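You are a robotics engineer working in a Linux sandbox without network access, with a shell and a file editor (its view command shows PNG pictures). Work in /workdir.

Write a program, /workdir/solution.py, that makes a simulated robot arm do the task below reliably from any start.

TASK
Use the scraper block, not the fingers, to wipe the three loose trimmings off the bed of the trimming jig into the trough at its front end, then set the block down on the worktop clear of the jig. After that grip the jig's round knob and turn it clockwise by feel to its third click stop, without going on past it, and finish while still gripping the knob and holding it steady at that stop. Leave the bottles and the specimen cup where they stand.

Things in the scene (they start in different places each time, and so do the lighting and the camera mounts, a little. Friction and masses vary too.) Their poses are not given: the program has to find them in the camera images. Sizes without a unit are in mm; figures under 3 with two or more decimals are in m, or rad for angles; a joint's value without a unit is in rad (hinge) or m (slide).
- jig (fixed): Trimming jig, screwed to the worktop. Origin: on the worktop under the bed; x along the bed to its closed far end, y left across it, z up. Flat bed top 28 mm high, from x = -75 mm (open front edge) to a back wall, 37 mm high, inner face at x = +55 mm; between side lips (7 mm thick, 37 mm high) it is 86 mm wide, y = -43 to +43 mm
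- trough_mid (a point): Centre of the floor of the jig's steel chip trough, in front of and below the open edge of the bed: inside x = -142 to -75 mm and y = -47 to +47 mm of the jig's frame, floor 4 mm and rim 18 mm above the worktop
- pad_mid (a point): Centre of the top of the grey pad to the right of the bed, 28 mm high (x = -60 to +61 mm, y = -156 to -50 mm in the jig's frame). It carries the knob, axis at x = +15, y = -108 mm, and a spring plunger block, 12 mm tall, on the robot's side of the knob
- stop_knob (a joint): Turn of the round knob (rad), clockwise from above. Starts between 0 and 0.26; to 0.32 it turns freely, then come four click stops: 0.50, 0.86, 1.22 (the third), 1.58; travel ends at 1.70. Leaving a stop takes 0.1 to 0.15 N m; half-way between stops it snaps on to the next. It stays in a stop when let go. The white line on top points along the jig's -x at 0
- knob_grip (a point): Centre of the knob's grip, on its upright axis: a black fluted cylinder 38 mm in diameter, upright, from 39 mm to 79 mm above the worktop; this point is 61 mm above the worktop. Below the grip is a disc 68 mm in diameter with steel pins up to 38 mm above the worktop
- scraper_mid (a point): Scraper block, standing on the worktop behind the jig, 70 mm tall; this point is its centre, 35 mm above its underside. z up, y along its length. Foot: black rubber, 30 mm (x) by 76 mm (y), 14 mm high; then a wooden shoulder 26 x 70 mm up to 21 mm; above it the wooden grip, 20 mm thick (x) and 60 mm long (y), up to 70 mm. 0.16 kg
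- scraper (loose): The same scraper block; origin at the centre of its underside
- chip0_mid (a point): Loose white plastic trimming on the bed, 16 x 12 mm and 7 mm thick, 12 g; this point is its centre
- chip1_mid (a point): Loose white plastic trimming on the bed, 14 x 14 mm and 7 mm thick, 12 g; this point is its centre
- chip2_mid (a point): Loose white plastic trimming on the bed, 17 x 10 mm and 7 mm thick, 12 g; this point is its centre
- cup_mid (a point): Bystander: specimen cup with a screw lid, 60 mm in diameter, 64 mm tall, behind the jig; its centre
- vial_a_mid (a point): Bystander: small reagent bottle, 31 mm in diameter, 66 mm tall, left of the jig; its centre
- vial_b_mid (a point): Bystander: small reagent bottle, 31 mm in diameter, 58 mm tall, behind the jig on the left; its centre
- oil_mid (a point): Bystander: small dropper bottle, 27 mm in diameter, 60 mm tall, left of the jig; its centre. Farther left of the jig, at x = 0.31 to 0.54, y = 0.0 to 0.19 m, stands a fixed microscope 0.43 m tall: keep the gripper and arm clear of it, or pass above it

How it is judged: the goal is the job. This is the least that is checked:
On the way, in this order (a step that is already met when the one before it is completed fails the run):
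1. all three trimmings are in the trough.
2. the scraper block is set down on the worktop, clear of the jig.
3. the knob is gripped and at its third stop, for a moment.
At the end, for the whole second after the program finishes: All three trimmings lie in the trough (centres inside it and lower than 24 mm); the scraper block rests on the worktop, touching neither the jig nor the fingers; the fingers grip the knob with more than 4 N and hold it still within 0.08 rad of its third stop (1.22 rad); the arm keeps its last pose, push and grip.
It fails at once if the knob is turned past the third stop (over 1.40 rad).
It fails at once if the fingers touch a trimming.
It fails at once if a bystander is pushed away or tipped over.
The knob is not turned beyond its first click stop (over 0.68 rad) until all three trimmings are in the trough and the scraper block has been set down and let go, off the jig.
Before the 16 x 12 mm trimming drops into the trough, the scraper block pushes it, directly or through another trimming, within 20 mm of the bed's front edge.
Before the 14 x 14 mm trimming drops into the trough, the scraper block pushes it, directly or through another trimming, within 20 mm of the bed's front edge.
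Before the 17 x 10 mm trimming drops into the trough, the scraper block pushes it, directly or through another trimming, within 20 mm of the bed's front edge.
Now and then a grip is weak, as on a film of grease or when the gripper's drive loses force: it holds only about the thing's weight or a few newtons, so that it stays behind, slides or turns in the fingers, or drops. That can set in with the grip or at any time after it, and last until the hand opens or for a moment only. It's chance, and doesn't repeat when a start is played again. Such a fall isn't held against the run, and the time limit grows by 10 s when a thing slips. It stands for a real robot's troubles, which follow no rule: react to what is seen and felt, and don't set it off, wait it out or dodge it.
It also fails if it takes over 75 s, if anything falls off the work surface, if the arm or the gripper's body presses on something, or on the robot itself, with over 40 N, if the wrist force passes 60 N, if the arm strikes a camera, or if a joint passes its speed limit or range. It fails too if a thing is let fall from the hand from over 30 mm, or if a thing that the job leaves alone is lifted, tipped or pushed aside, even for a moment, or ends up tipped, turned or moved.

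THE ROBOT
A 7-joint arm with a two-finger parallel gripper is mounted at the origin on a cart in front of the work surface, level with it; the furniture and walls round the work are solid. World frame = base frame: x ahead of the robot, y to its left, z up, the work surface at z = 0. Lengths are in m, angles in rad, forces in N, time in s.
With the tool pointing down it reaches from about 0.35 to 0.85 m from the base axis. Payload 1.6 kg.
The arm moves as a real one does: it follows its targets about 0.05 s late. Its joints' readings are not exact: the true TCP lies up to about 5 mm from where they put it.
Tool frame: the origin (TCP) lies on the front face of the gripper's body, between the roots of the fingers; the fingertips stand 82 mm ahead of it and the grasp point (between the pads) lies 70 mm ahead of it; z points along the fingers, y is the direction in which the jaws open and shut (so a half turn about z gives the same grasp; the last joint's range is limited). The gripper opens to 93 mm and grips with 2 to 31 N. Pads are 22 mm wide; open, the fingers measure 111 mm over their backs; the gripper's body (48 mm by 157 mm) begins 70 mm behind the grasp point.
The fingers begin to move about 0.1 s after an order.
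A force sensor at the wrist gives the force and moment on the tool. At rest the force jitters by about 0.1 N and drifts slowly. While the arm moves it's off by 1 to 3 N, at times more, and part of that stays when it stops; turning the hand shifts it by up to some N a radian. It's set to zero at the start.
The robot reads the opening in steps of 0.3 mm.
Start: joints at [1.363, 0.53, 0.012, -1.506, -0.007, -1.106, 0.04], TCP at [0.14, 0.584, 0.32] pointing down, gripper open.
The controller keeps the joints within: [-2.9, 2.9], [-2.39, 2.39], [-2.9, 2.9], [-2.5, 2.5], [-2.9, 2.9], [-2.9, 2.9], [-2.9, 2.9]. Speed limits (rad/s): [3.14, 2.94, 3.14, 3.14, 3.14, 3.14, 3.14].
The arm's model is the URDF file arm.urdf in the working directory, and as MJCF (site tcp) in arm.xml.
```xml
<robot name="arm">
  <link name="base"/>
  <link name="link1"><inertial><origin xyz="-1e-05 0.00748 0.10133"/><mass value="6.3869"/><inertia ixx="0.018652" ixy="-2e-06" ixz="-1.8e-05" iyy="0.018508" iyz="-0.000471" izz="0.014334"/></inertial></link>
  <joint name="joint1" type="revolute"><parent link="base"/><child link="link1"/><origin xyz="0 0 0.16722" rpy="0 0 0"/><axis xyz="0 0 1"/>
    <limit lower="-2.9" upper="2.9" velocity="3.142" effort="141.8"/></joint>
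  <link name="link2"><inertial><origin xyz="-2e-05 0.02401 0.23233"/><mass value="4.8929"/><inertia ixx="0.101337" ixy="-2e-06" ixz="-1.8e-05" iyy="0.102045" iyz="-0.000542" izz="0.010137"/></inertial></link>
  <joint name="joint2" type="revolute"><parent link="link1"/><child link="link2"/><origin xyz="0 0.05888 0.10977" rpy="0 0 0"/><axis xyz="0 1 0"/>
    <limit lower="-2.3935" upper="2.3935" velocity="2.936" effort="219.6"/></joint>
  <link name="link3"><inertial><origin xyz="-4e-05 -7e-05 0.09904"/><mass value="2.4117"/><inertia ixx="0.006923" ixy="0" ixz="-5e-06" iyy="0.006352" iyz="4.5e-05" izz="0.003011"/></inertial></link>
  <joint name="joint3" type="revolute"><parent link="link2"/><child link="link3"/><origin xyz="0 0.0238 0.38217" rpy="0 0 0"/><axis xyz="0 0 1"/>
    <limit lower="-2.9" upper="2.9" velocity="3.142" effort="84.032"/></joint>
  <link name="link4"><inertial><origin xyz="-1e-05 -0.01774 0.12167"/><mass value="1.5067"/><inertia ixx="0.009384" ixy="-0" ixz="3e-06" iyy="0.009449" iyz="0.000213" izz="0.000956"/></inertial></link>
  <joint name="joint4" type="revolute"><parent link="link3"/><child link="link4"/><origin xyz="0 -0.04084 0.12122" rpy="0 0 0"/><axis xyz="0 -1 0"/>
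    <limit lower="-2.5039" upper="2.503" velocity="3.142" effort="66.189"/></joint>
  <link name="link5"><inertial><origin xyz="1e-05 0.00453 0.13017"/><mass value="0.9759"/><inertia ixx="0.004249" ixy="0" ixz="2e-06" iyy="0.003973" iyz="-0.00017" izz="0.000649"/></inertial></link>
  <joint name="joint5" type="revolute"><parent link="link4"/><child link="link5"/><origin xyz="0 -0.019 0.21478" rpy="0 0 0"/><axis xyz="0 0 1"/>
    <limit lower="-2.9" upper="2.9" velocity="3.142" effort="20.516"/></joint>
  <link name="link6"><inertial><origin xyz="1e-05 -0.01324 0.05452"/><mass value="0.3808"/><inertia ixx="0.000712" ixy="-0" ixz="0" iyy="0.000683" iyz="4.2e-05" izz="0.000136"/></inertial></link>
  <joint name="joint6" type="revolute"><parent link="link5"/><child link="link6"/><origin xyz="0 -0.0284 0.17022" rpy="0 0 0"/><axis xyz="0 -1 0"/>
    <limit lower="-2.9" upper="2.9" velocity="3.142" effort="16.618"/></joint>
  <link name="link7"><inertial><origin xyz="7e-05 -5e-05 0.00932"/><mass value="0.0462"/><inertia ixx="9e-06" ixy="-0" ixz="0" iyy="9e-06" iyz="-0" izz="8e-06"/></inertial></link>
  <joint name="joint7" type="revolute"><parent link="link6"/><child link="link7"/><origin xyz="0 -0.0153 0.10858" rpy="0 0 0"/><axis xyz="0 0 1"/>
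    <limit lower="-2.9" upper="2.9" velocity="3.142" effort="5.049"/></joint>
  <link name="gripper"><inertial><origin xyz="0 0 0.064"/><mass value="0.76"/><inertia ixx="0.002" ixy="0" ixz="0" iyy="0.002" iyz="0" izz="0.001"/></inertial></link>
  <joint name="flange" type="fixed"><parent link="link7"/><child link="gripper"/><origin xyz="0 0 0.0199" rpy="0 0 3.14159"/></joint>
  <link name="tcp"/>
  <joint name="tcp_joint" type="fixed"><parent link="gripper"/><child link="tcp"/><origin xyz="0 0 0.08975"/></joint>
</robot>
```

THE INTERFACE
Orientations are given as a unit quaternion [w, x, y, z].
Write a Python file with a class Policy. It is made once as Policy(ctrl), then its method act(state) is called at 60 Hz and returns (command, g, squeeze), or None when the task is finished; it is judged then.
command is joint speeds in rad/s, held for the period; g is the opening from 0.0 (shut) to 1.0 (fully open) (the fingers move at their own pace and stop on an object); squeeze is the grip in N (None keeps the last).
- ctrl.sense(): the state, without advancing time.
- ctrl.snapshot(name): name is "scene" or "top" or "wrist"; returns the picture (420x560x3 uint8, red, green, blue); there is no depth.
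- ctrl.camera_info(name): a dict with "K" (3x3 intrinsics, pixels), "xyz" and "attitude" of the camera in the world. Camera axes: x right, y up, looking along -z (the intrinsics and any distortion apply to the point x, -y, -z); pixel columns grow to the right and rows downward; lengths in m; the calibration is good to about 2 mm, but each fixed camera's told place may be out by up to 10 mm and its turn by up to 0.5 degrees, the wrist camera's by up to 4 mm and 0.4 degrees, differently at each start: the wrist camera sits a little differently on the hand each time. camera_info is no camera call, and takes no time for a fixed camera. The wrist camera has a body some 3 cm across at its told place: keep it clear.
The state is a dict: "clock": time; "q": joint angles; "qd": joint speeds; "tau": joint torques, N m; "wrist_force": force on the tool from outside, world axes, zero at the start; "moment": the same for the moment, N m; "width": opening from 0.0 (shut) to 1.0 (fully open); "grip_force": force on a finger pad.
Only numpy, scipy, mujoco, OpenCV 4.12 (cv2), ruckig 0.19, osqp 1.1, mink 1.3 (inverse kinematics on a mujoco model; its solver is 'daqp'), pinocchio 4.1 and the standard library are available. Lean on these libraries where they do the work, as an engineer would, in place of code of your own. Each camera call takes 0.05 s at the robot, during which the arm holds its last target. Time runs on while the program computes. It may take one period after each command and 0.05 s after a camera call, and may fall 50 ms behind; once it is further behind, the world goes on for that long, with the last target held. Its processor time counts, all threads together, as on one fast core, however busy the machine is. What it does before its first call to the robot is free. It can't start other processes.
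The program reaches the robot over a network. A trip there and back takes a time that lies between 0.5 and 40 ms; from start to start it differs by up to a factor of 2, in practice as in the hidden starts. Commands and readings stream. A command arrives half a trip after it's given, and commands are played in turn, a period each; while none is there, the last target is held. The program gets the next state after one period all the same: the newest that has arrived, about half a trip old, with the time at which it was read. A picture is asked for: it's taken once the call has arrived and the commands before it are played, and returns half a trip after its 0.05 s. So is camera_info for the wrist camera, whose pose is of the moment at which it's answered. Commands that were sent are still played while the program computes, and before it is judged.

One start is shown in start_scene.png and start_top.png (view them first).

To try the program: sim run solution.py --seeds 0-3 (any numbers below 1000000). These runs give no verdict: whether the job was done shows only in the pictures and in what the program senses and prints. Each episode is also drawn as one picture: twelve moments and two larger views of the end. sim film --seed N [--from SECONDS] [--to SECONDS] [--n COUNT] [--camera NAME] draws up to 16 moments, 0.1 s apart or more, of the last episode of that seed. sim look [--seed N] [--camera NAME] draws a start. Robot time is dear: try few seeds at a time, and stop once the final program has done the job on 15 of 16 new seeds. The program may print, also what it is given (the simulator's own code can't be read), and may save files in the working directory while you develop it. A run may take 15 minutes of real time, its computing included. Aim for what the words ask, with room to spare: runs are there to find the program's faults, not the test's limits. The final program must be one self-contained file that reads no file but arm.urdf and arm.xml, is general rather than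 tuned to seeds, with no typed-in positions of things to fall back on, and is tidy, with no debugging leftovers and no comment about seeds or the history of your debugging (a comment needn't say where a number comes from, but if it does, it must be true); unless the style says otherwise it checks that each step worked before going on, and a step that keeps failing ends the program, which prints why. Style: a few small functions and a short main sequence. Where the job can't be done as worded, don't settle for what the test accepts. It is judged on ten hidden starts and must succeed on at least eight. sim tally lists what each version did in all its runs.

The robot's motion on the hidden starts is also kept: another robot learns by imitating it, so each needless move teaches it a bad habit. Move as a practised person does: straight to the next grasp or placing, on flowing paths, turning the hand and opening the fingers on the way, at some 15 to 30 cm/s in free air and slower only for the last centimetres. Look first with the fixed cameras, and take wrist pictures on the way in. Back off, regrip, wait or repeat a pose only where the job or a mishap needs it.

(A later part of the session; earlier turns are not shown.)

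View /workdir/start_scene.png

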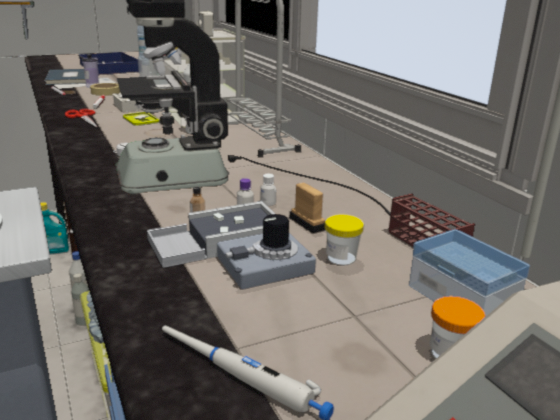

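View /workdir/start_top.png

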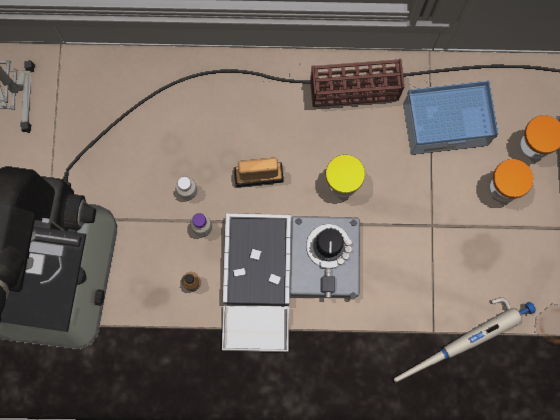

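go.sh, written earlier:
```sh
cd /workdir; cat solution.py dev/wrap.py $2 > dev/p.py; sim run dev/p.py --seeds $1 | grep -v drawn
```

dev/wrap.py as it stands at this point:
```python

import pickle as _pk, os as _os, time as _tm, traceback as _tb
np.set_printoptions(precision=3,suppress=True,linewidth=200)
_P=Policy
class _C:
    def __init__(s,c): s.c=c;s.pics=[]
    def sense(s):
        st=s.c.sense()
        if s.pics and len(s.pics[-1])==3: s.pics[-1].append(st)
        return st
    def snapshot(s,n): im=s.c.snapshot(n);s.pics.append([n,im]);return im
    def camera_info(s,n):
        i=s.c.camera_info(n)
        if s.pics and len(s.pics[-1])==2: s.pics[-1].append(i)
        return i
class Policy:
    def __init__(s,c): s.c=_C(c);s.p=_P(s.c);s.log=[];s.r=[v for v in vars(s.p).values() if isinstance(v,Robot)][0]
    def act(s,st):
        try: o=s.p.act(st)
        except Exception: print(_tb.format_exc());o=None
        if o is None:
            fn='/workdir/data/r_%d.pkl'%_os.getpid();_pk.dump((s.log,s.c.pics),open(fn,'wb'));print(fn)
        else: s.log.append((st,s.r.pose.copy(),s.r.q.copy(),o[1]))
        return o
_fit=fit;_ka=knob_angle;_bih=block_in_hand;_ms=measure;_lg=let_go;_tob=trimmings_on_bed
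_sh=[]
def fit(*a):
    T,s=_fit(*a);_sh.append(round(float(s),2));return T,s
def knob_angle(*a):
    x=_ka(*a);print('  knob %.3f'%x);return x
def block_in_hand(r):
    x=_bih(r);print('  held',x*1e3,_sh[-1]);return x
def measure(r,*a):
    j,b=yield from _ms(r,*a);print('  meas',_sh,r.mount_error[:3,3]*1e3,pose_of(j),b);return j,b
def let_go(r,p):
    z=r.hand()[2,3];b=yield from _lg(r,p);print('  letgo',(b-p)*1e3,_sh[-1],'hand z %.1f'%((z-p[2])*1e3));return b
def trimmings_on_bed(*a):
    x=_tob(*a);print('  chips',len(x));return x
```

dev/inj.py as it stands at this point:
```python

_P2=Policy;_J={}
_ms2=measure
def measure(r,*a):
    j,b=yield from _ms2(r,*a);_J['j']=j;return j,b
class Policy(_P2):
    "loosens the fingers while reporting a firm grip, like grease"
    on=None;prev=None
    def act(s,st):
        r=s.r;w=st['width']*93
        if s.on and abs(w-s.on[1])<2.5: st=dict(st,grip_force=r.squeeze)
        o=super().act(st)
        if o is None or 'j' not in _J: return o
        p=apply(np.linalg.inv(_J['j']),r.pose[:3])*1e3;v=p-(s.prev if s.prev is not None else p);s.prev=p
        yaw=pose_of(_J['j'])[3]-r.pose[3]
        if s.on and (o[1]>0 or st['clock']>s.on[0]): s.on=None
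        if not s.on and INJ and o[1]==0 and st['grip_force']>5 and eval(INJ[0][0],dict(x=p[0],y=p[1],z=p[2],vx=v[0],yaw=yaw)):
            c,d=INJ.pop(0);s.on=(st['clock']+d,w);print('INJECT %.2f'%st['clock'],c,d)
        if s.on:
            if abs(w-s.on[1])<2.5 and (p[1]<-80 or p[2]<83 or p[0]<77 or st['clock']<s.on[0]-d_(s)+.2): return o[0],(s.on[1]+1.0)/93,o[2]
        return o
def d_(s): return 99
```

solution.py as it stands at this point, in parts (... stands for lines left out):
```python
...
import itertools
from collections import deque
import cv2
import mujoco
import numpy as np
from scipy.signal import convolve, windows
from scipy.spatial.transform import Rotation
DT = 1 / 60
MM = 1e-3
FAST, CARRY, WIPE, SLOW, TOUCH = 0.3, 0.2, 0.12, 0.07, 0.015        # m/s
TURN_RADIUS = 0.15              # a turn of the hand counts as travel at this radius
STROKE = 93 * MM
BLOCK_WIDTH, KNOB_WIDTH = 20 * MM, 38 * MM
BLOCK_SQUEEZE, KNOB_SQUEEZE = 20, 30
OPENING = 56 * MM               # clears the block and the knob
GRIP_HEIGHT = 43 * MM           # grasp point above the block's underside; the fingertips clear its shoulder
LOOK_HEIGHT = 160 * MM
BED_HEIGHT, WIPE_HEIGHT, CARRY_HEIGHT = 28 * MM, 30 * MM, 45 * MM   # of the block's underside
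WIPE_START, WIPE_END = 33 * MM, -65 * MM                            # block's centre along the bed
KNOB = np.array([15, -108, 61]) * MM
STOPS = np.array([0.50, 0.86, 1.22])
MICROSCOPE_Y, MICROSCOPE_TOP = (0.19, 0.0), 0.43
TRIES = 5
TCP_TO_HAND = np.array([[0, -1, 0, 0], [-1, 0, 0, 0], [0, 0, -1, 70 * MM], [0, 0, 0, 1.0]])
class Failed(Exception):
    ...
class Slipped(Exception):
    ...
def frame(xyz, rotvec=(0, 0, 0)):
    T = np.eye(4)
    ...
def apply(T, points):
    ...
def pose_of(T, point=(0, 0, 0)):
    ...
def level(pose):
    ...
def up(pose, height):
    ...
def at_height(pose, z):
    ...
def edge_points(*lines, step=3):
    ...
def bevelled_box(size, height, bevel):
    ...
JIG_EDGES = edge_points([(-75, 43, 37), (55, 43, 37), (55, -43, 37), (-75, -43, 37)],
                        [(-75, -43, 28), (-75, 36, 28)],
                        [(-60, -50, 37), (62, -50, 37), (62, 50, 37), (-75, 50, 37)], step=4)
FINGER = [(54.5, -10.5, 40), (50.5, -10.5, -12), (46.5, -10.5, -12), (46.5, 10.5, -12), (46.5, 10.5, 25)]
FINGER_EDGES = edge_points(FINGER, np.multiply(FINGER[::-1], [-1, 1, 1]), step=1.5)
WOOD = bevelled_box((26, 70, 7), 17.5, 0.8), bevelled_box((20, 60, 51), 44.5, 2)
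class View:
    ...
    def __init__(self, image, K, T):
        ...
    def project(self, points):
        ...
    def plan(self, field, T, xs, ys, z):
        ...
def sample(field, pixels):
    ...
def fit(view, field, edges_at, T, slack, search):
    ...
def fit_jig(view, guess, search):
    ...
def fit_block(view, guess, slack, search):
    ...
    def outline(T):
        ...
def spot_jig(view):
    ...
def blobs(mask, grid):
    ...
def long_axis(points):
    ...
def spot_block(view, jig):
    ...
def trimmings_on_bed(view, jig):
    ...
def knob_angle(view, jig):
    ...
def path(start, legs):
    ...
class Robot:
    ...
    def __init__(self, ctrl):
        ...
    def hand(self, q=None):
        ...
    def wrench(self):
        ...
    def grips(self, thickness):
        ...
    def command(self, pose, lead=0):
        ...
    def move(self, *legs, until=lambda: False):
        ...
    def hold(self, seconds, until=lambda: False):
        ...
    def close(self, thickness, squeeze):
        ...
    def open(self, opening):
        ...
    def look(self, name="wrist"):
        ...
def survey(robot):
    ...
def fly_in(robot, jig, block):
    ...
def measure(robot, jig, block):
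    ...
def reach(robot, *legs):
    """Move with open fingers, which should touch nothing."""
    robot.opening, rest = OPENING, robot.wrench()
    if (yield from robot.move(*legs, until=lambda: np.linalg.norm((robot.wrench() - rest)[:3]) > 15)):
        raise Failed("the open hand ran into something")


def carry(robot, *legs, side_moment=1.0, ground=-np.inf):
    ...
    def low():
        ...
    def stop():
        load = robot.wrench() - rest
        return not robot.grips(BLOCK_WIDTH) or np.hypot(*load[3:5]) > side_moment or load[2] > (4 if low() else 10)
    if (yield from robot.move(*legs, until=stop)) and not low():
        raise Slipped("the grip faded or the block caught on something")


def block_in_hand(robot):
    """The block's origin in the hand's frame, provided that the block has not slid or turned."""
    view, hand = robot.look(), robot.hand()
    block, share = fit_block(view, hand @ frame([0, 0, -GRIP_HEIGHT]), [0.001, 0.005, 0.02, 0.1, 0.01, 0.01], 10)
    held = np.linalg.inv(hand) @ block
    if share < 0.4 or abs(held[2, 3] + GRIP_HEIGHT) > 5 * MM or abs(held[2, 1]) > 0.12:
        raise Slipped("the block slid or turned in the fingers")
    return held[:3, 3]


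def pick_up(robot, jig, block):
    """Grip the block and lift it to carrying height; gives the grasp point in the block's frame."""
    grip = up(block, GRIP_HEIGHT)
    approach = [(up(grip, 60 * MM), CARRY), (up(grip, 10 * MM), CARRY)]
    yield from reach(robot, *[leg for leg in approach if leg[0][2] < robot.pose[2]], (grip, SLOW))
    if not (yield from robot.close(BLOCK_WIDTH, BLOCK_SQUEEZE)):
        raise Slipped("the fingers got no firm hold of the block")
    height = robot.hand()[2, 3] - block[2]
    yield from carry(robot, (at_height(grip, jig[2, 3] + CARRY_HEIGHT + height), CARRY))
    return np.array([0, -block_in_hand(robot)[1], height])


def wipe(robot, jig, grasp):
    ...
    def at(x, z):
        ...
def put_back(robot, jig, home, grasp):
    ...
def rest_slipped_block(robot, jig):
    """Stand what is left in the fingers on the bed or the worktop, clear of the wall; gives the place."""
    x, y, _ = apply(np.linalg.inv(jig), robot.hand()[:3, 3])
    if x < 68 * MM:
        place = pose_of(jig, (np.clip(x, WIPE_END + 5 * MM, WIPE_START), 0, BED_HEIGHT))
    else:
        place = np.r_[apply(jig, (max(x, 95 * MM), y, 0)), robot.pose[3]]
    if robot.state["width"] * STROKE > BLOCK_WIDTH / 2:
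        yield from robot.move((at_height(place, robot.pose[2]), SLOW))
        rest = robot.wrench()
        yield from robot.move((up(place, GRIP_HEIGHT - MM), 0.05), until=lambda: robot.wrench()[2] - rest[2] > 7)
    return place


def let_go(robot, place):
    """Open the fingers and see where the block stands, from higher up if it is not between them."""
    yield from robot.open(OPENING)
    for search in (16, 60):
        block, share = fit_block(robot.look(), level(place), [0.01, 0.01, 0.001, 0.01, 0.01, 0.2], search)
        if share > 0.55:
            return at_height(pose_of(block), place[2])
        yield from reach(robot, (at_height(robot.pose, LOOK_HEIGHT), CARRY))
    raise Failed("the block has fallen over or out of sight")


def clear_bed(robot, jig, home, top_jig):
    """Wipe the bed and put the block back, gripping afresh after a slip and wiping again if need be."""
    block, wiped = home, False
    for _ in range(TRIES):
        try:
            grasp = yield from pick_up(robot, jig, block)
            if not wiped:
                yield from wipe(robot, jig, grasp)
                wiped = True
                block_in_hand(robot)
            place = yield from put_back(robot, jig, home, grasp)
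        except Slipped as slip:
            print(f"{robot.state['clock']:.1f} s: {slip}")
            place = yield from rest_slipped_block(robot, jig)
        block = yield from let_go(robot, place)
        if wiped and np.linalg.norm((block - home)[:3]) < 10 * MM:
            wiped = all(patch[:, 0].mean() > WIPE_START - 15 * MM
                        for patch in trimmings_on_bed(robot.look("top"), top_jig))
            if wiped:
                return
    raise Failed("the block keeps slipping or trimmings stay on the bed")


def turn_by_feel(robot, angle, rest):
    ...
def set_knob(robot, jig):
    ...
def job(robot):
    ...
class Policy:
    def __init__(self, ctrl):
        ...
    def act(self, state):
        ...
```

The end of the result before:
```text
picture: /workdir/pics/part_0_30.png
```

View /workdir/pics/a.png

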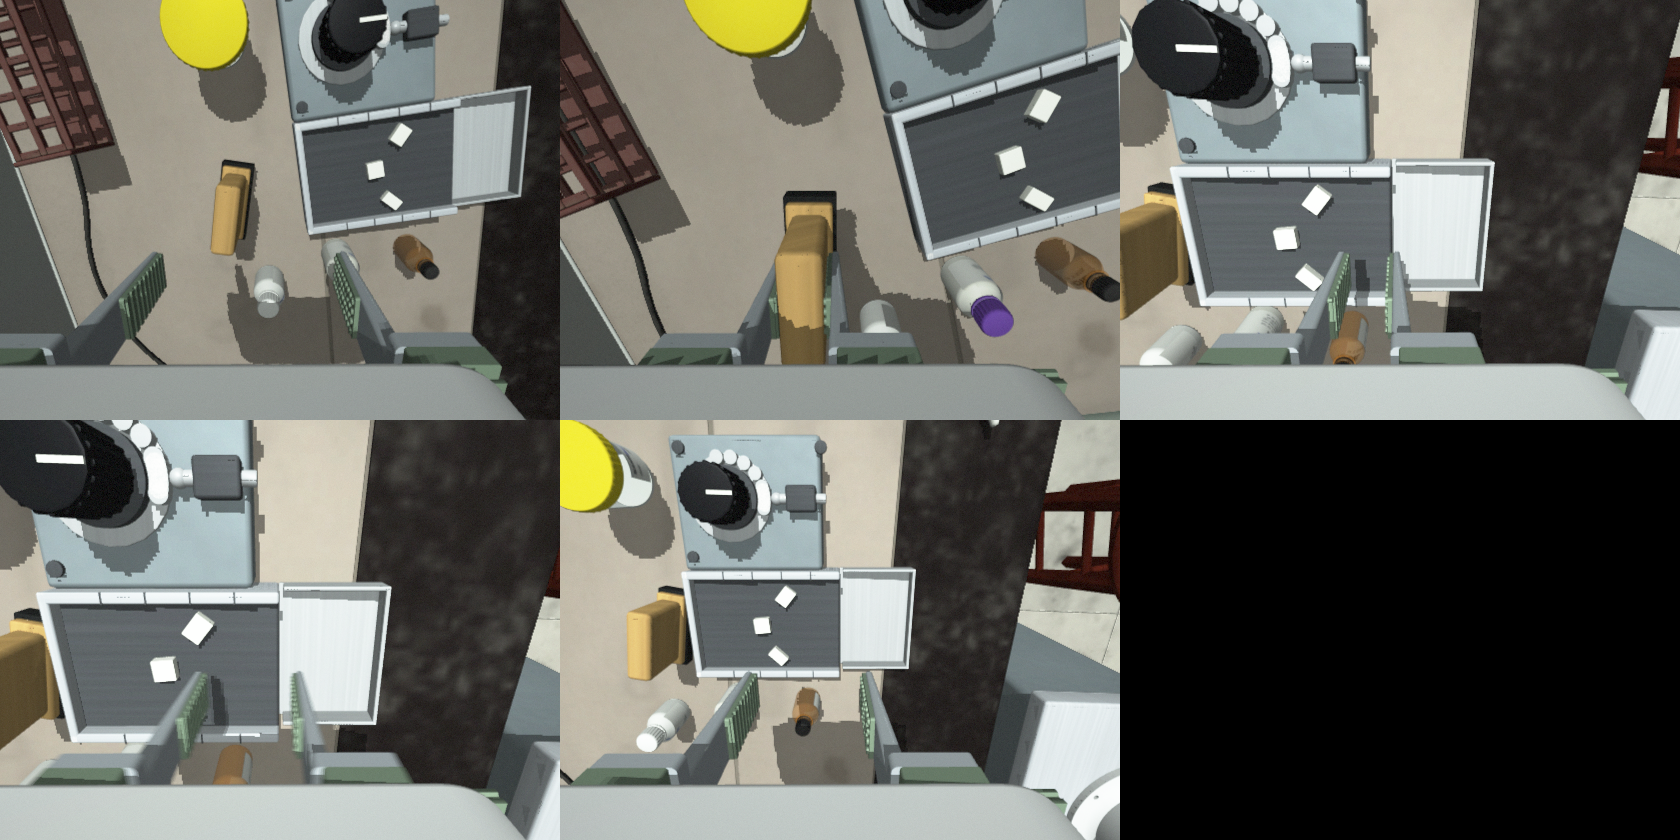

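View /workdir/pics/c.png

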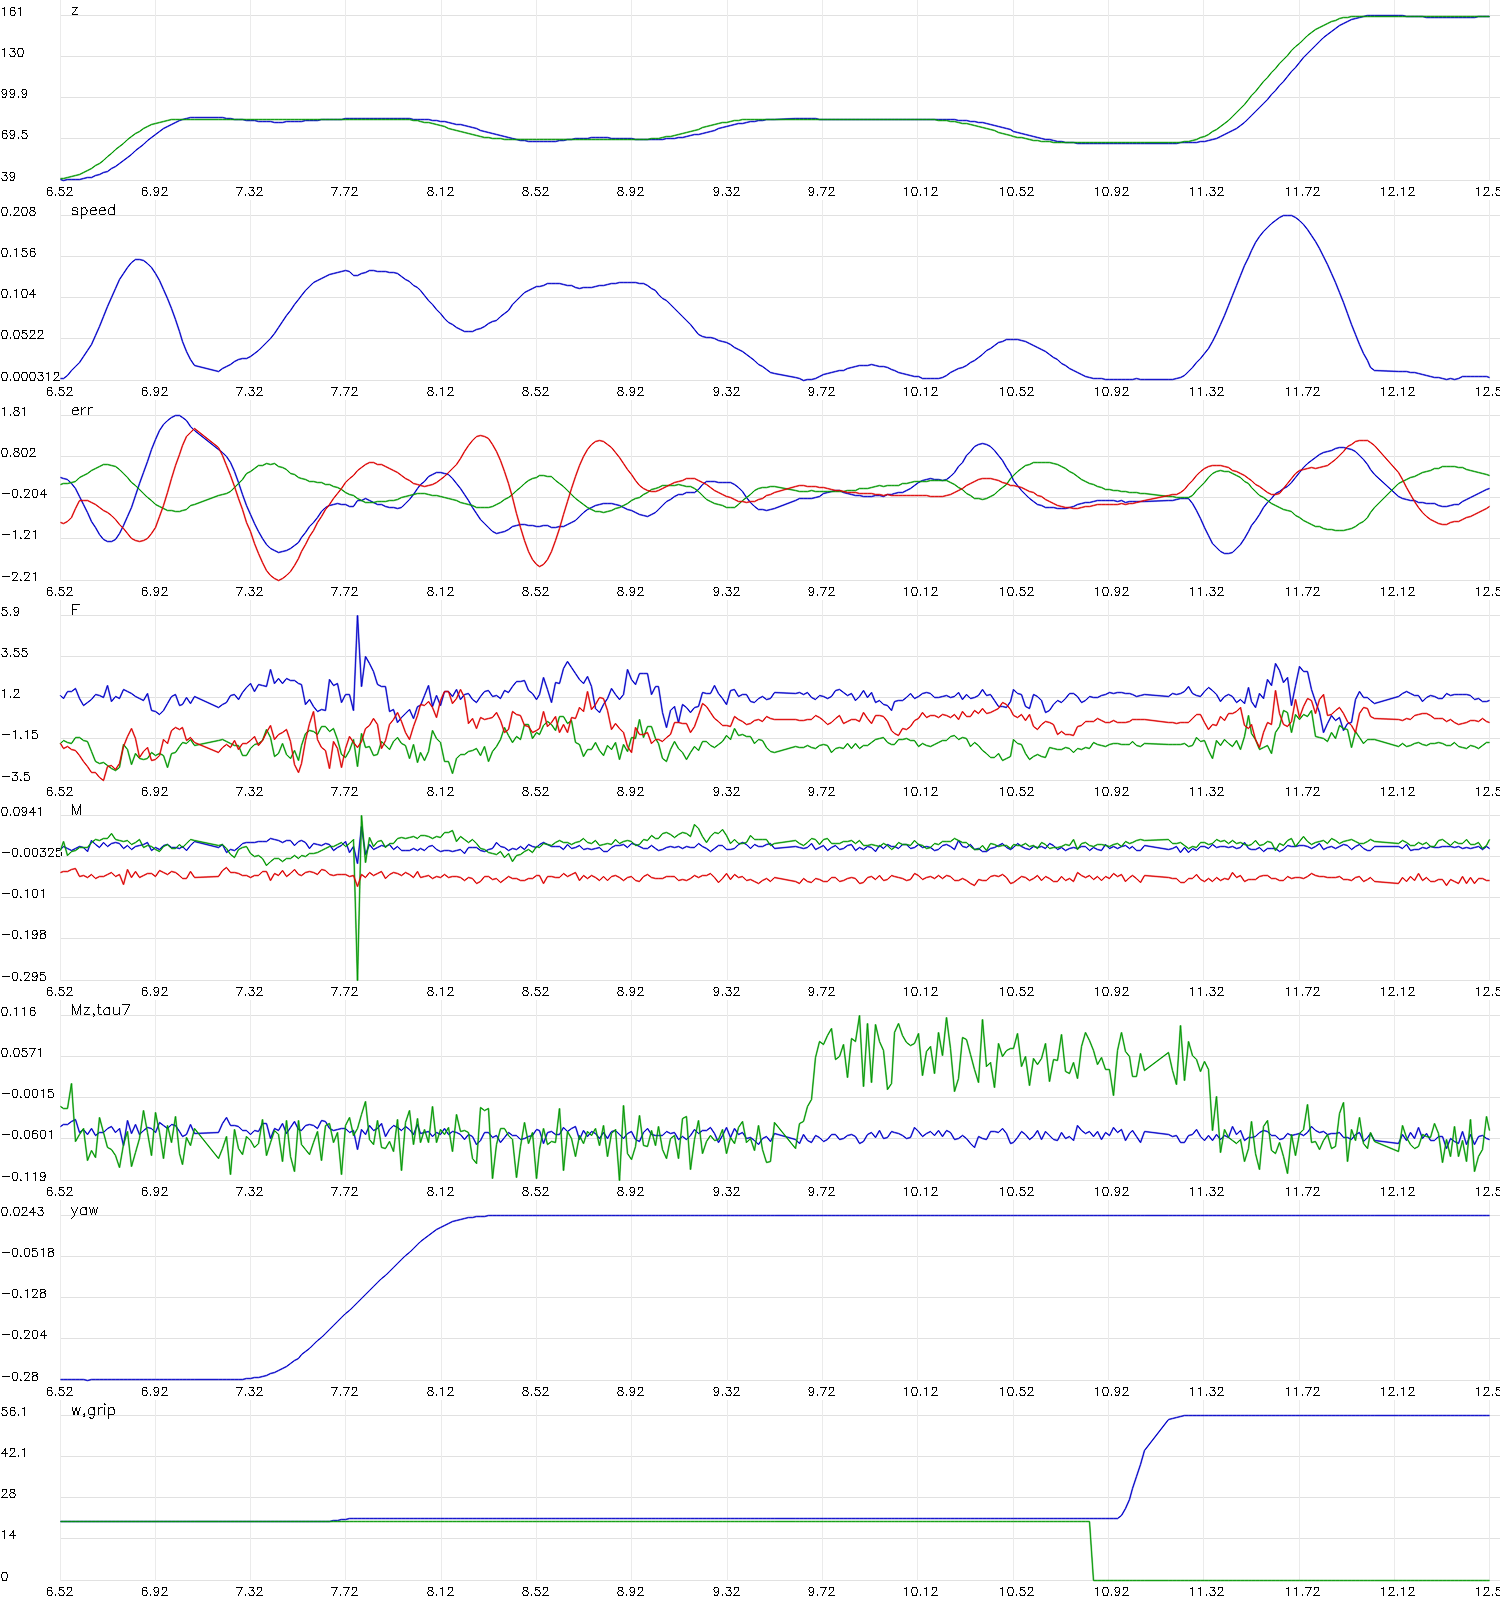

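```bash
cd /workdir; python3 - <<'E'
s=open('solution.py').read()
a=s.index('def block_in_hand');b=s.index('def wipe(')
s=s[:a]+'''def block_in_hand(robot, height):
    """The block's origin in the hand's frame, provided that it still hangs level, `height` below the hand."""
    view, hand = robot.look(), robot.hand()
    block, share = fit_block(view, hand @ frame([0, 0, -height]), [0.001, 0.005, 0.02, 0.1, 0.01, 0.01], 10)
    held = np.linalg.inv(hand) @ block
    if share < 0.4 or abs(held[2, 3] + height) > 6 * MM or abs(held[2, 1]) > 0.12:
        raise Slipped("the block slid or turned in the fingers")
    return held[:3, 3]


def pick_up(robot, jig, block):
    """Grip the block and lift it to carrying height; gives the grasp point in the block's frame."""
    by_the_wall = 60 * MM < apply(np.linalg.inv(jig), block[:3])[0] < 105 * MM
    grip = up(block, HIGH_GRIP_HEIGHT if by_the_wall else GRIP_HEIGHT)
    approach = [(up(block, 100 * MM), CARRY), (up(grip, 10 * MM), CARRY)]
    yield from reach(robot, *[leg for leg in approach if leg[0][2] < robot.pose[2]], (grip, SLOW))
    if not (yield from robot.close(BLOCK_WIDTH, BLOCK_SQUEEZE)):
        raise Slipped("the fingers got no firm hold of the block")
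    height = robot.hand()[2, 3] - block[2]
    yield from carry(robot, (at_height(grip, jig[2, 3] + CARRY_HEIGHT + height), CARRY))
    return np.array([0, -block_in_hand(robot, height)[1], height])


'''+s[b:]
a=s.index('    if robot.state["width"] * STROKE > BLOCK_WIDTH / 2');b=s.index('def clear_bed')
s=s[:a]+'''    yield from robot.move((at_height(place, robot.pose[2]), SLOW))
    if robot.state["width"] * STROKE > BLOCK_WIDTH / 2:
        rest = robot.wrench()
        lowest = up(place, GRIP_HEIGHT - MM if place[2] > BED_HEIGHT / 2 or x > 105 * MM else HIGH_GRIP_HEIGHT)
        yield from robot.move((lowest, 0.05), until=lambda: robot.wrench()[2] - rest[2] > 7)
    return place


def find_block(view, places, search):
    """The pose of the block if it stands upright near one of the places, else None."""
    fits = [(*fit_block(view, level(place), [0.02, 0.02, 0.001, 0.01, 0.01, 0.3], search), place[2])
            for place in places]
    block, share, z = max(fits, key=lambda found: found[1])
    return at_height(pose_of(block), z) if share > 0.6 else None


def let_go(robot, jig, place):
    """Open the fingers and see where the block stands, from higher up if it is not at the place."""
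    yield from robot.open(OPENING)
    block = find_block(robot.look(), [place], 16)
    if block is None:
        yield from reach(robot, (at_height(robot.pose, LOOK_HEIGHT), CARRY))
        places = [pose_of(jig, (x * MM, 0, BED_HEIGHT * (x < 60))) for x in (-40, 20, 90, 140)]
        block = find_block(robot.look(), [place, *places], 36)
    if block is None:
        raise Failed("the block has fallen over or out of sight")
    return block


'''+s[b:]
s=s.replace("                block_in_hand(robot)\n","                block_in_hand(robot, grasp[2])\n").replace("let_go(robot, place)","let_go(robot, jig, place)")
s=s.replace("LOOK_HEIGHT = 160","HIGH_GRIP_HEIGHT = 57 * MM      # the same next to the jig, where they must clear its wall\nLOOK_HEIGHT = 160")
# one rule for the grip height
s=s.replace('''    by_the_wall = 60 * MM < apply(np.linalg.inv(jig), block[:3])[0] < 105 * MM
    grip = up(block, HIGH_GRIP_HEIGHT if by_the_wall else GRIP_HEIGHT)
''','''    grip = grip_pose(jig, block)
''').replace('''        lowest = up(place, GRIP_HEIGHT - MM if place[2] > BED_HEIGHT / 2 or x > 105 * MM else HIGH_GRIP_HEIGHT)
        yield from robot.move((lowest, 0.05),''','''        yield from robot.move((up(grip_pose(jig, place), -MM), 0.05),''')
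s=s.replace('''def pick_up(''','''def grip_pose(jig, block):
    by_the_wall = 60 * MM < apply(np.linalg.inv(jig), block[:3])[0] < 104 * MM
    return up(block, HIGH_GRIP_HEIGHT if by_the_wall else GRIP_HEIGHT)


def pick_up(''').replace("(max(x, 95 * MM), y, 0)","(max(x, 108 * MM), y, 0)")
open('solution.py','w').write(s)
w=open('dev/wrap.py').read()
w=w.replace("def block_in_hand(r):\n    x=_bih(r);print('  held',x*1e3,_sh[-1])","def block_in_hand(r,h):\n    x=_bih(r,h);print('  held',x*1e3,round(h*1e3,1),_sh[-1])").replace("def let_go(r,p)","def let_go(r,j,p)").replace("_lg(r,p)","_lg(r,j,p)")
open('dev/wrap.py','w').write(w)
w=open('dev/inj.py').read()
w=w[:w.index("        if s.on:\n            if abs")]+'''        if s.on and abs(w-s.on[1])<2.5: return o[0],(s.on[1]+1.0)/93,o[2]
        return o
'''
open('dev/inj.py','w').write(w)
E
grep -n "grip_pose" solution.py
mk(){ (cat dev/inj.py; echo "INJ=$2") > dev/i$1.py; }
mk 1 "[('x<105 and vx<0',.2),('x>45 and vx>0',.3),('y<-80 and yaw>.9',99)]"
mk 2 "[('x<108 and vx<0',.05),('x<72 and vx<0',.5),('x>80 and vx>0',.06)]"
sh dev/go.sh 30 dev/i1.py; sh dev/go.sh 34 dev/i2.py
```

```text
402:def grip_pose(jig, block):
409:    grip = grip_pose(jig, block)
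447:        yield from robot.move((up(grip_pose(jig, place), -MM), 0.05), until=lambda: robot.wrench()[2] - rest[2] > 7)
seed 30: ran (10.57 s, 0.07 s of it while the program computed)
  peaks (forces smoothed over 0.04 s; joint_speed as a share of its limit): {'wrist_N': 27.29, 'joint_speed': 0.22}
  printed:
      chips 3
      meas [0.88, 0.77, 0.85, 0.98] [-2.337 -2.257  1.173] [ 0.458 -0.248 -0.004  0.024] [ 0.585 -0.231 -0.004 -0.281]
      held [  0.331   0.226 -43.312] 42.6 0.68
    INJECT 7.54 x<105 and vx<0 0.2
    7.8 s: the grip faded or the block caught on something
    INJECT 8.14 x>45 and vx>0 0.3
    giving up: the open hand ran into something
    /workdir/data/r_1905.pkl
1 run
seed 34: ran (14.81 s, 0.14 s of it while the program computed)
  peaks (forces smoothed over 0.04 s; joint_speed as a share of its limit): {'wrist_N': 31.97, 'joint_speed': 0.22}
  printed:
      chips 3
      meas [0.9, 0.84, 0.86, 0.98] [-0.581 -2.841  2.393] [ 0.442 -0.218 -0.002  0.046] [ 0.564 -0.201 -0.002  0.293]
      held [  0.272   1.213 -45.262] 43.1 0.72
    INJECT 7.35 x<108 and vx<0 0.05
    7.5 s: the grip faded or the block caught on something
      letgo [-0.661  1.369  0.    -3.284] 0.91 hand z 60.2
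      held [  0.253  -0.925 -43.544] 42.8 0.65
    INJECT 11.28 x<72 and vx<0 0.5
    11.6 s: the grip faded or the block caught on something
    giving up: the block has fallen over or out of sight
    /workdir/data/r_1927.pkl
1 run
```

```bash
cd /workdir; cat > dev/tr.py <<'E'
import sys;sys.path.insert(0,'.')
from solution import *
import pickle
np.set_printoptions(precision=2,suppress=True,linewidth=200)
log,pics=pickle.load(open(sys.argv[1],'rb'))
class C:
    def sense(s):return log[0][0]
r=Robot(C())
for st,p,q,g in log[::int(sys.argv[4])]:
    if float(sys.argv[2])<st['clock']<float(sys.argv[3]): print(round(st['clock'],2),(p[:3]*1e3).round(),(r.hand(st['q'])[:3,3]*1e3).round(),round(g*93),round(st['width']*93,1),round(st['grip_force'],1),st['wrist_force'],st['moment'])
E
python3 dev/tr.py data/r_1905.pkl 7.6 11 2;echo; python3 dev/tr.py data/r_1927.pkl 11.3 12.8 2; sim film --seed 30 --from 7.5 --to 10.5 --n 12 --camera wrist; sim film --seed 34 --from 11.3 --to 14 --n 12 --camera wrist
```

```text
7.62 [ 550. -237.   84.] [ 560. -235.   83.] 0 20.0 20 [ 0.24 -0.29 -1.23] [ 0.02  0.01 -0.05]
7.66 [ 546. -238.   84.] [ 556. -236.   84.] 0 20.0 20 [ 1.98 -0.55 -2.95] [ 0.03  0.01 -0.04]
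7.69 [ 541. -238.   84.] [ 552. -237.   84.] 0 20.3 20 [ 1.81 -1.55 -2.23] [ 0.02  0.02 -0.05]
7.72 [ 537. -239.   84.] [ 547. -237.   84.] 0 20.6 20 [ 1.18 -2.18 -1.38] [ 0.02  0.02 -0.04]
7.76 [ 533. -240.   84.] [ 543. -238.   84.] 0 20.9 20 [ 1.53 -1.75 -1.1 ] [ 0.02  0.04 -0.04]
7.79 [ 533. -240.   84.] [ 538. -239.   84.] 0 20.9 0.0 [ 2.21 -0.5  -1.34] [ 0.07  0.09 -0.06]
7.83 [ 533. -240.   84.] [ 534. -240.   85.] 0 20.9 0.0 [ 2.24 -1.51 -0.14] [ 0.    0.11 -0.04]
7.86 [ 533. -240.   84.] [ 531. -241.   85.] 0 20.9 0.0 [-0.07 -1.86 -0.57] [ 0.01  0.15 -0.04]
7.89 [ 533. -240.   84.] [ 530. -241.   85.] 0 20.0 0.0 [-0.03 -1.77 -0.21] [ 0.01  0.11 -0.04]
7.92 [ 534. -240.   84.] [ 530. -241.   86.] 0 14.6 0.0 [ 0.36 -1.24 -0.08] [ 0.02  0.06 -0.04]
7.96 [ 535. -240.   84.] [ 532. -241.   86.] 0 7.8 0.0 [ 0.55 -1.56 -0.23] [ 0.02  0.04 -0.05]
7.99 [ 536. -240.   84.] [ 534. -242.   85.] 0 3.9 0.0 [ 0.67 -1.47 -0.09] [-0.    0.02 -0.04]
8.03 [ 538. -240.   84.] [ 535. -242.   85.] 0 1.8 0.0 [ 0.94 -2.27  0.36] [ 0.01  0.02 -0.05]
8.06 [ 539. -240.   84.] [ 536. -241.   84.] 0 0.9 0.0 [ 1.41 -2.11  0.28] [ 0.02  0.02 -0.06]
8.09 [ 541. -240.   84.] [ 538. -241.   84.] 0 0.6 0.0 [ 1.25 -1.49  0.39] [ 0.02  0.02 -0.05]
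8.12 [ 544. -239.   84.] [ 539. -240.   83.] 0 0.6 3.8 [-1.35 -2.43  7.18] [-0.32  0.45 -0.06]
8.16 [ 546. -239.   84.] [ 540. -241.   84.] 0 0.6 20 [-3.63 -5.48 15.41] [-0.58  0.97 -0.07]
8.19 [ 548. -239.   84.] [ 542. -241.   84.] 0 0.6 20 [-3.03 -4.78 13.83] [-0.45  0.93 -0.05]
8.22 [ 551. -239.   84.] [ 545. -241.   85.] 0 0.6 20 [-3.08 -4.99 15.1 ] [-0.59  0.94 -0.05]
8.26 [ 553. -239.   84.] [ 547. -241.   85.] 0 0.6 20 [-3.57 -5.26 15.1 ] [-0.68  0.88 -0.04]
8.29 [ 555. -239.   84.] [ 550. -242.   86.] 0 1.2 20 [-2.52 -6.31 15.42] [-0.85  0.78 -0.04]
8.32 [ 557. -239.   84.] [ 553. -242.   86.] 0 1.2 20 [-2.09 -7.65 17.4 ] [-1.01  0.75 -0.04]
8.36 [ 559. -239.   84.] [ 556. -242.   86.] 0 1.5 20 [-2.45 -7.28 18.38] [-1.16  0.66 -0.04]
8.39 [ 561. -239.   84.] [ 558. -243.   87.] 0 1.5 20 [-1.52 -7.89 18.49] [-1.29  0.55 -0.05]
8.43 [ 563. -238.   84.] [ 561. -243.   87.] 0 1.5 20 [-0.13 -8.1  20.07] [-1.44  0.44 -0.03]
8.46 [ 564. -238.   84.] [ 563. -243.   87.] 0 1.5 20 [ 0.78 -9.22 19.97] [-1.57  0.34 -0.03]
8.49 [ 565. -238.   84.] [ 565. -243.   87.] 0 1.5 10.3 [  0.33 -10.12  20.56] [-1.71  0.24 -0.04]
8.53 [ 565. -238.   84.] [ 567. -243.   87.] 0 1.5 10.6 [  0.89 -10.38  21.39] [-1.81  0.15 -0.03]
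8.56 [ 566. -238.   84.] [ 568. -243.   87.] 0 1.5 10.7 [  1.6  -10.52  21.9 ] [-1.87  0.07 -0.03]
8.59 [ 566. -238.   84.] [ 569. -243.   87.] 0 1.2 10.6 [  1.38 -10.63  21.56] [-1.89 -0.   -0.03]
8.62 [ 566. -238.   84.] [ 570. -243.   87.] 0 0.6 10.8 [  2.08 -11.05  21.62] [-1.92 -0.09 -0.04]
8.66 [ 566. -238.   84.] [ 570. -243.   87.] 56 0.6 11.0 [  2.57 -11.14  22.09] [-1.93 -0.12 -0.03]
8.69 [ 566. -238.   84.] [ 570. -243.   87.] 56 0.6 11.0 [  2.1  -11.45  22.03] [-1.92 -0.11 -0.03]
8.72 [ 566. -238.   84.] [ 570. -243.   87.] 56 0.6 10.9 [  2.13 -11.29  22.09] [-1.91 -0.12 -0.02]
8.76 [ 566. -238.   84.] [ 570. -243.   87.] 56 0.6 10.9 [  1.91 -11.27  21.95] [-1.9  -0.11 -0.03]
8.79 [ 566. -238.   84.] [ 570. -243.   87.] 56 1.5 11.5 [  1.84 -11.76  23.17] [-1.95 -0.1  -0.03]
8.82 [ 566. -238.   84.] [ 570. -243.   87.] 56 6.9 12.9 [  1.32 -11.68  25.98] [-1.97  0.12 -0.  ]
8.86 [ 566. -238.   84.] [ 570. -243.   87.] 56 14.6 12.9 [  0.08 -11.3   25.72] [-1.81  0.46  0.02]
8.89 [ 566. -238.   84.] [ 570. -243.   87.] 56 23.6 10.9 [-0.47 -9.97 21.18] [-1.57  0.8   0.05]
8.93 [ 566. -238.   84.] [ 569. -243.   86.] 56 32.8 7.9 [-1.16 -8.34 15.72] [-1.3   0.95  0.06]
8.96 [ 566. -238.   84.] [ 568. -242.   86.] 56 42.7 5.0 [-0.99 -6.38  9.83] [-1.    0.86  0.06]
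9.07 [ 566. -238.   84.] [ 566. -241.   84.] 56 54.6 6.6 [ -0.6  -10.13  13.02] [-1.57  0.72  0.2 ]
9.1 [ 566. -238.   84.] [ 566. -241.   84.] 56 55.2 5.9 [ 0.1  -9.07 11.92] [-1.42  0.63  0.17]
9.13 [ 566. -238.   85.] [ 566. -241.   84.] 56 55.8 5.2 [ 0.34 -8.47 10.35] [-1.29  0.53  0.15]
9.17 [ 566. -238.   87.] [ 566. -241.   84.] 56 55.8 4.2 [ 0.36 -7.68  8.15] [-1.09  0.42  0.12]
9.2 [ 566. -238.   89.] [ 566. -240.   85.] 56 55.8 3.1 [ 0.65 -6.61  6.46] [-0.87  0.32  0.08]
9.23 [ 566. -238.   92.] [ 565. -239.   85.] 56 56.1 0.0 [ 1.86 -2.26  0.95] [-0.04 -0.01 -0.06]

11.32 [ 508. -210.   86.] [ 517. -209.   87.] 0 20.0 20 [ 1.47  1.32 -1.  ] [ 0.01 -0.01  0.01]
11.35 [ 503. -211.   86.] [ 513. -210.   87.] 0 20.0 20 [ 1.4   0.19 -1.02] [ 0.   -0.    0.01]
11.38 [ 499. -212.   86.] [ 508. -211.   87.] 0 20.0 20 [ 1.19  1.22 -0.73] [ 0. -0.  0.]
11.42 [ 494. -213.   86.] [ 503. -211.   87.] 0 20.3 20 [-0.1   2.06  0.08] [-0.    0.    0.01]
11.45 [ 490. -214.   86.] [ 499. -212.   87.] 0 20.6 20 [-0.2   2.28  0.28] [ 0.06 -0.16  0.04]
11.48 [ 486. -214.   85.] [ 495. -213.   87.] 0 20.9 20 [ 1.59  2.6  -0.61] [ 0.06 -0.33  0.03]
11.52 [ 483. -215.   85.] [ 491. -214.   87.] 0 20.9 20 [1.25 1.71 1.03] [ 0.07 -0.33  0.02]
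11.55 [ 480. -215.   84.] [ 488. -215.   86.] 0 20.9 20 [2.38 1.72 4.17] [ 0.2  -0.59  0.03]
11.58 [ 479. -215.   83.] [ 486. -215.   86.] 0 21.2 20 [4.07 3.79 9.31] [ 0.55 -1.12  0.07]
11.62 [ 479. -215.   83.] [ 484. -216.   86.] 0 21.2 20 [ 6.04  5.92 17.7 ] [ 1.15 -1.71  0.11]
11.65 [ 479. -215.   83.] [ 484. -216.   86.] 0 21.2 20 [ 5.45  1.86 10.99] [ 0.36 -1.48  0.06]
11.68 [ 479. -216.   83.] [ 482. -216.   86.] 0 21.2 20 [3.33 0.32 6.46] [ 0.02 -0.96  0.03]
11.72 [ 479. -216.   83.] [ 482. -216.   86.] 0 21.2 20 [ 5.16  1.32 10.11] [ 0.17 -1.32  0.05]
11.75 [ 478. -216.   83.] [ 482. -216.   85.] 0 21.2 20 [ 4.57  3.26 15.67] [ 0.53 -1.22  0.07]
11.78 [ 478. -216.   83.] [ 482. -216.   85.] 0 21.2 20 [ 4.45  3.73 16.92] [ 0.57 -1.17  0.07]
11.82 [ 477. -216.   83.] [ 481. -216.   85.] 0 21.2 15.4 [ 4.68  4.59 19.05] [ 0.78 -1.25  0.1 ]
11.85 [ 477. -216.   83.] [ 481. -216.   85.] 0 21.5 17.1 [ 5.39  5.28 19.64] [ 0.89 -1.39  0.11]
11.88 [ 476. -217.   83.] [ 481. -216.   85.] 0 21.5 18.1 [ 6.35  5.81 20.01] [ 1.06 -1.61  0.15]
11.92 [ 476. -217.   83.] [ 481. -216.   85.] 0 21.5 20.7 [ 7.1   6.27 20.62] [ 1.12 -1.87  0.18]
11.95 [ 475. -217.   83.] [ 481. -216.   85.] 0 21.2 20.7 [ 7.25  6.01 20.32] [ 1.1  -1.9   0.18]
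11.98 [ 475. -217.   83.] [ 481. -216.   85.] 0 21.5 20.7 [ 7.69  5.88 19.5 ] [ 1.12 -2.05  0.2 ]
12.02 [ 475. -217.   83.] [ 481. -216.   85.] 0 21.5 20.8 [ 8.21  6.18 20.26] [ 1.16 -2.11  0.22]
12.05 [ 475. -217.   83.] [ 481. -216.   85.] 0 21.5 20.9 [ 8.14  6.74 21.91] [ 1.25 -2.09  0.22]
12.08 [ 475. -217.   83.] [ 481. -216.   85.] 0 21.5 20.8 [ 7.26  6.35 21.93] [ 1.13 -1.97  0.18]
12.12 [ 475. -217.   83.] [ 481. -217.   85.] 0 21.5 20.9 [ 7.37  7.43 22.69] [ 1.31 -2.02  0.2 ]
12.15 [ 475. -217.   83.] [ 481. -217.   85.] 0 21.5 20.9 [ 7.29  7.83 23.68] [ 1.36 -1.98  0.2 ]
12.18 [ 475. -217.   82.] [ 481. -217.   85.] 0 21.5 20.8 [ 6.48  6.89 22.92] [ 1.15 -1.8   0.16]
12.22 [ 475. -217.   82.] [ 481. -217.   85.] 0 21.5 20.8 [ 5.43  6.27 25.07] [ 1.04 -1.62  0.12]
12.25 [ 475. -217.   81.] [ 480. -217.   85.] 0 21.8 20.8 [ 3.83  5.75 28.49] [ 0.95 -1.29  0.08]
12.28 [ 475. -217.   81.] [ 480. -217.   84.] 56 22.1 20.8 [ 1.72  6.07 30.42] [ 0.95 -0.86  0.07]
12.32 [ 475. -217.   81.] [ 479. -217.   84.] 56 22.4 21.0 [ 0.15  6.3  32.43] [ 1.02 -0.64  0.06]
12.35 [ 475. -217.   81.] [ 479. -217.   83.] 56 23.0 21.2 [ 1.17  6.76 31.55] [ 1.05 -0.84  0.07]
12.38 [ 475. -217.   81.] [ 478. -217.   83.] 56 23.3 4.4 [ 3.96 -0.39  8.65] [ 0.04 -0.43  0.04]
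12.42 [ 475. -217.   81.] [ 477. -217.   82.] 56 27.7 0.1 [2.1  0.23 1.07] [-0.02 -0.04  0.01]
12.45 [ 475. -217.   81.] [ 475. -216.   81.] 56 34.9 0.2 [ 0.51  0.15 -0.3 ] [-0.01  0.08  0.02]
12.48 [ 475. -217.   81.] [ 473. -216.   80.] 56 43.6 0.0 [0.73 0.01 0.46] [0.01 0.04 0.02]
12.59 [ 475. -217.   81.] [ 472. -216.   78.] 56 54.9 0.0 [ 0.54  0.43 -0.04] [-0.   -0.01  0.01]
12.62 [ 475. -217.   81.] [ 472. -216.   78.] 56 55.5 0.0 [ 0.73  0.25 -0.09] [-0.   -0.01  0.01]
12.66 [ 475. -217.   82.] [ 471. -216.   79.] 56 55.8 0.0 [ 0.51  0.47 -0.43] [0.   0.02 0.01]
12.69 [ 475. -217.   84.] [ 471. -216.   79.] 56 55.8 0.0 [ 0.38  0.68 -0.  ] [0.01 0.01 0.01]
12.72 [ 475. -217.   86.] [ 472. -216.   80.] 56 55.8 0.0 [-0.36  0.52 -0.03] [-0.01  0.01  0.02]
12.76 [ 475. -217.   89.] [ 472. -216.   82.] 56 56.1 0.0 [-0.29  0.35  0.18] [-0.    0.01  0.01]
12.79 [ 475. -217.   93.] [ 472. -217.   84.] 56 56.1 0.0 [ 0.51 -0.37 -0.18] [0.01 0.01 0.02]
picture: /workdir/pics/part_1_30.png
picture: /workdir/pics/part_2_34.png
```

View /workdir/pics/part_1_30.png

View /workdir/pics/part_2_34.png

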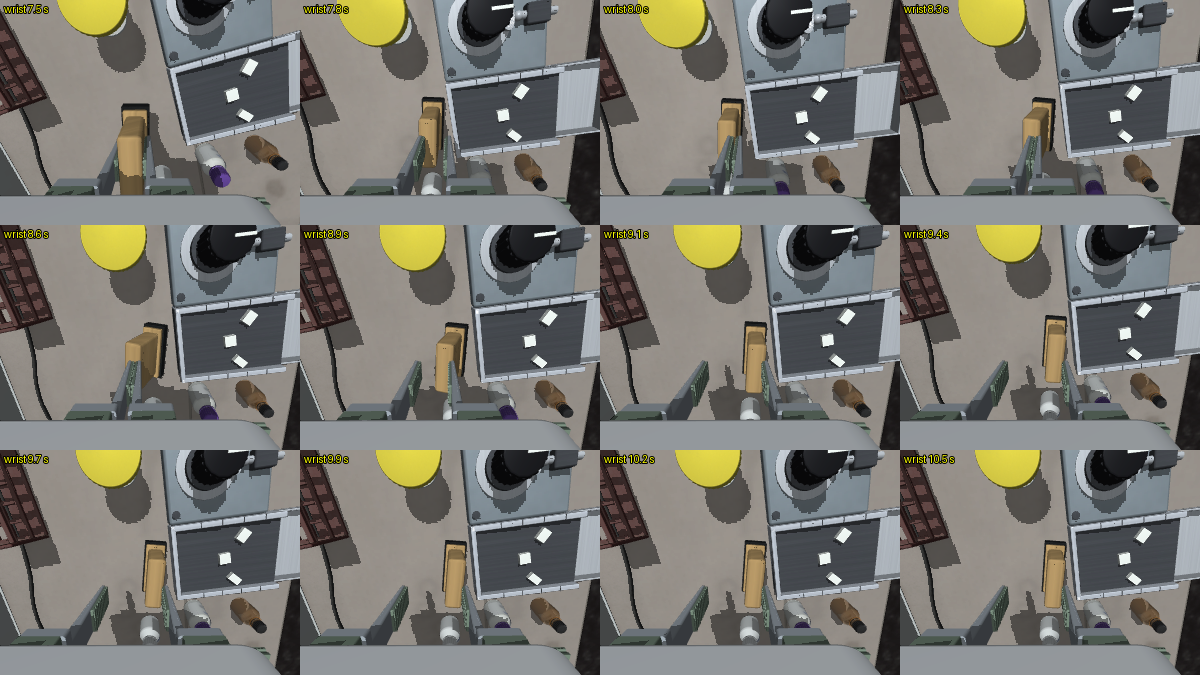

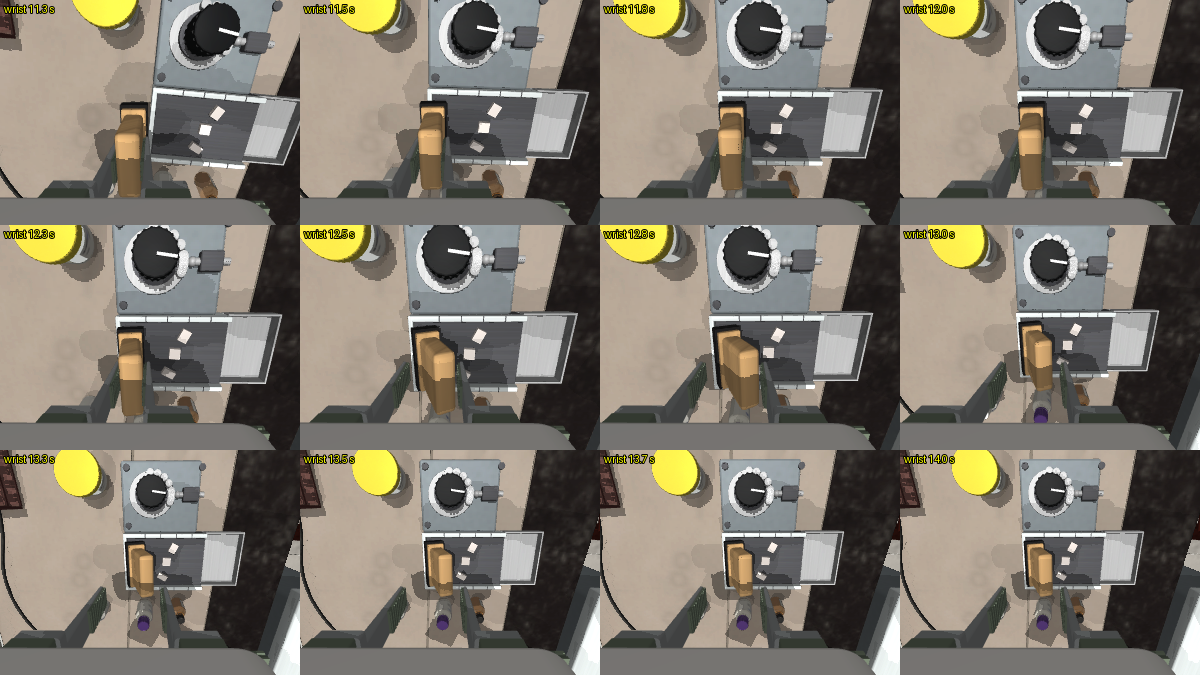

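```bash
cd /workdir; python3 - <<'E'
s=open('solution.py').read()
a=s.index('    yield from robot.move((at_height(place, robot.pose[2]), SLOW))');b=s.index('def find_block')
s=s[:a]+'''    legs = [(up(grip_pose(jig, place), -MM), 0.05)]
    if np.linalg.norm((place - robot.pose)[:2]) > 3 * MM:
        yield from robot.move((up(robot.pose, 6 * MM), SLOW))       # frees a block that bears on the wall
        legs.insert(0, (at_height(place, robot.pose[2]), SLOW))
    else:
        yield from robot.hold(0.15)                                 # empty fingers shut meanwhile
    if robot.state["width"] * STROKE > BLOCK_WIDTH / 2:
        rest = robot.wrench()
        yield from robot.move(*legs, until=lambda: robot.wrench()[2] - rest[2] > 7)
    return place


'''+s[b:]
s=s.replace('''    robot.opening, rest = OPENING, robot.wrench()
    if (yield from robot.move(*legs, until=lambda: np.linalg.norm((robot.wrench() - rest)[:3]) > 15)):''','''    robot.opening, limit = OPENING, np.linalg.norm(robot.wrench()[:3]) + 15
    if (yield from robot.move(*legs, until=lambda: np.linalg.norm(robot.wrench()[:3]) > limit)):''')
s=s.replace("WIPE_END + 5 * MM, WIPE_START)","WIPE_END + 5 * MM, WIPE_START - 2 * MM)")
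open('solution.py','w').write(s)
E
sed -i 's/st\[.grip_force.\]>5 and/st["grip_force"]>5 and w>15 and r.pose[2]>.055 and st["clock"]>s.t+2 and/; s/on=None;prev=None/on=None;prev=None;t=0/; s/c,d=INJ.pop(0);/c,d=INJ.pop(0);s.t=st["clock"];/' dev/inj.py
mk(){ (cat dev/inj.py; echo "INJ=$2") > dev/i$1.py; }
mk 1 "[('x<105 and vx<0',.2),('x>45 and vx>0',.3),('y<-80 and yaw>.9',99)]"
mk 2 "[('x<72 and vx<0',.5),('x>80 and vx>0',.06)]"
sh dev/go.sh 30 dev/i1.py; sh dev/go.sh 34 dev/i2.py
```

```text
seed 30: ran (18.16 s, 0.12 s of it while the program computed)
  peaks (forces smoothed over 0.04 s; joint_speed as a share of its limit): {'wrist_N': 8.83, 'joint_speed': 0.24}
  printed:
      chips 3
      meas [0.88, 0.78, 0.85, 0.95] [-2.316 -2.225  1.036] [ 0.458 -0.248 -0.004  0.024] [ 0.585 -0.231 -0.004 -0.283]
      held [  0.296   0.17  -43.122] 42.6 0.68
    INJECT 7.53 x<105 and vx<0 0.2
    7.8 s: the grip faded or the block caught on something
      letgo [-21.505  -0.21    0.    -56.248] 0.15 hand z 92.9
      held [  0.255   0.046 -56.864] 57.6 0.7
      held [  0.355   0.191 -56.298] 57.6 0.62
    INJECT 14.47 x>45 and vx>0 0.3
    14.6 s: the grip faded or the block caught on something
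    giving up: the block has fallen over or out of sight
    /workdir/data/r_2026.pkl
1 run
seed 34: ran (24.42 s, 0.07 s of it while the program computed)
  peaks (forces smoothed over 0.04 s; joint_speed as a share of its limit): {'wrist_N': 26.78, 'joint_speed': 0.26}
  printed:
      chips 3
      meas [0.9, 0.84, 0.86, 0.98] [-0.581 -2.841  2.393] [ 0.442 -0.218 -0.002  0.046] [ 0.564 -0.201 -0.002  0.293]
      held [  0.253   1.212 -45.216] 43.1 0.7
    INJECT 7.62 x<72 and vx<0 0.5
    7.9 s: the grip faded or the block caught on something
      letgo [1.93  1.064 0.    0.279] 0.9 hand z 59.3
      held [  0.243  -1.199 -43.526] 43.0 0.68
      held [  0.408  -0.94  -42.93 ] 43.0 0.61
    INJECT 13.32 x>80 and vx>0 0.06
    13.4 s: the grip faded or the block caught on something
      letgo [ 0.417  0.43   0.    -6.984] 0.97 hand z 70.1
      held [  0.271  -0.784 -43.904] 43.2 0.65
      letgo [ 0.187  0.29   0.    -4.758] 0.88 hand z 39.2
      chips 0
      knob 0.140
      knob 1.221
    done: the knob is held at 1.22 rad
    /workdir/data/r_2048.pkl
1 run
```

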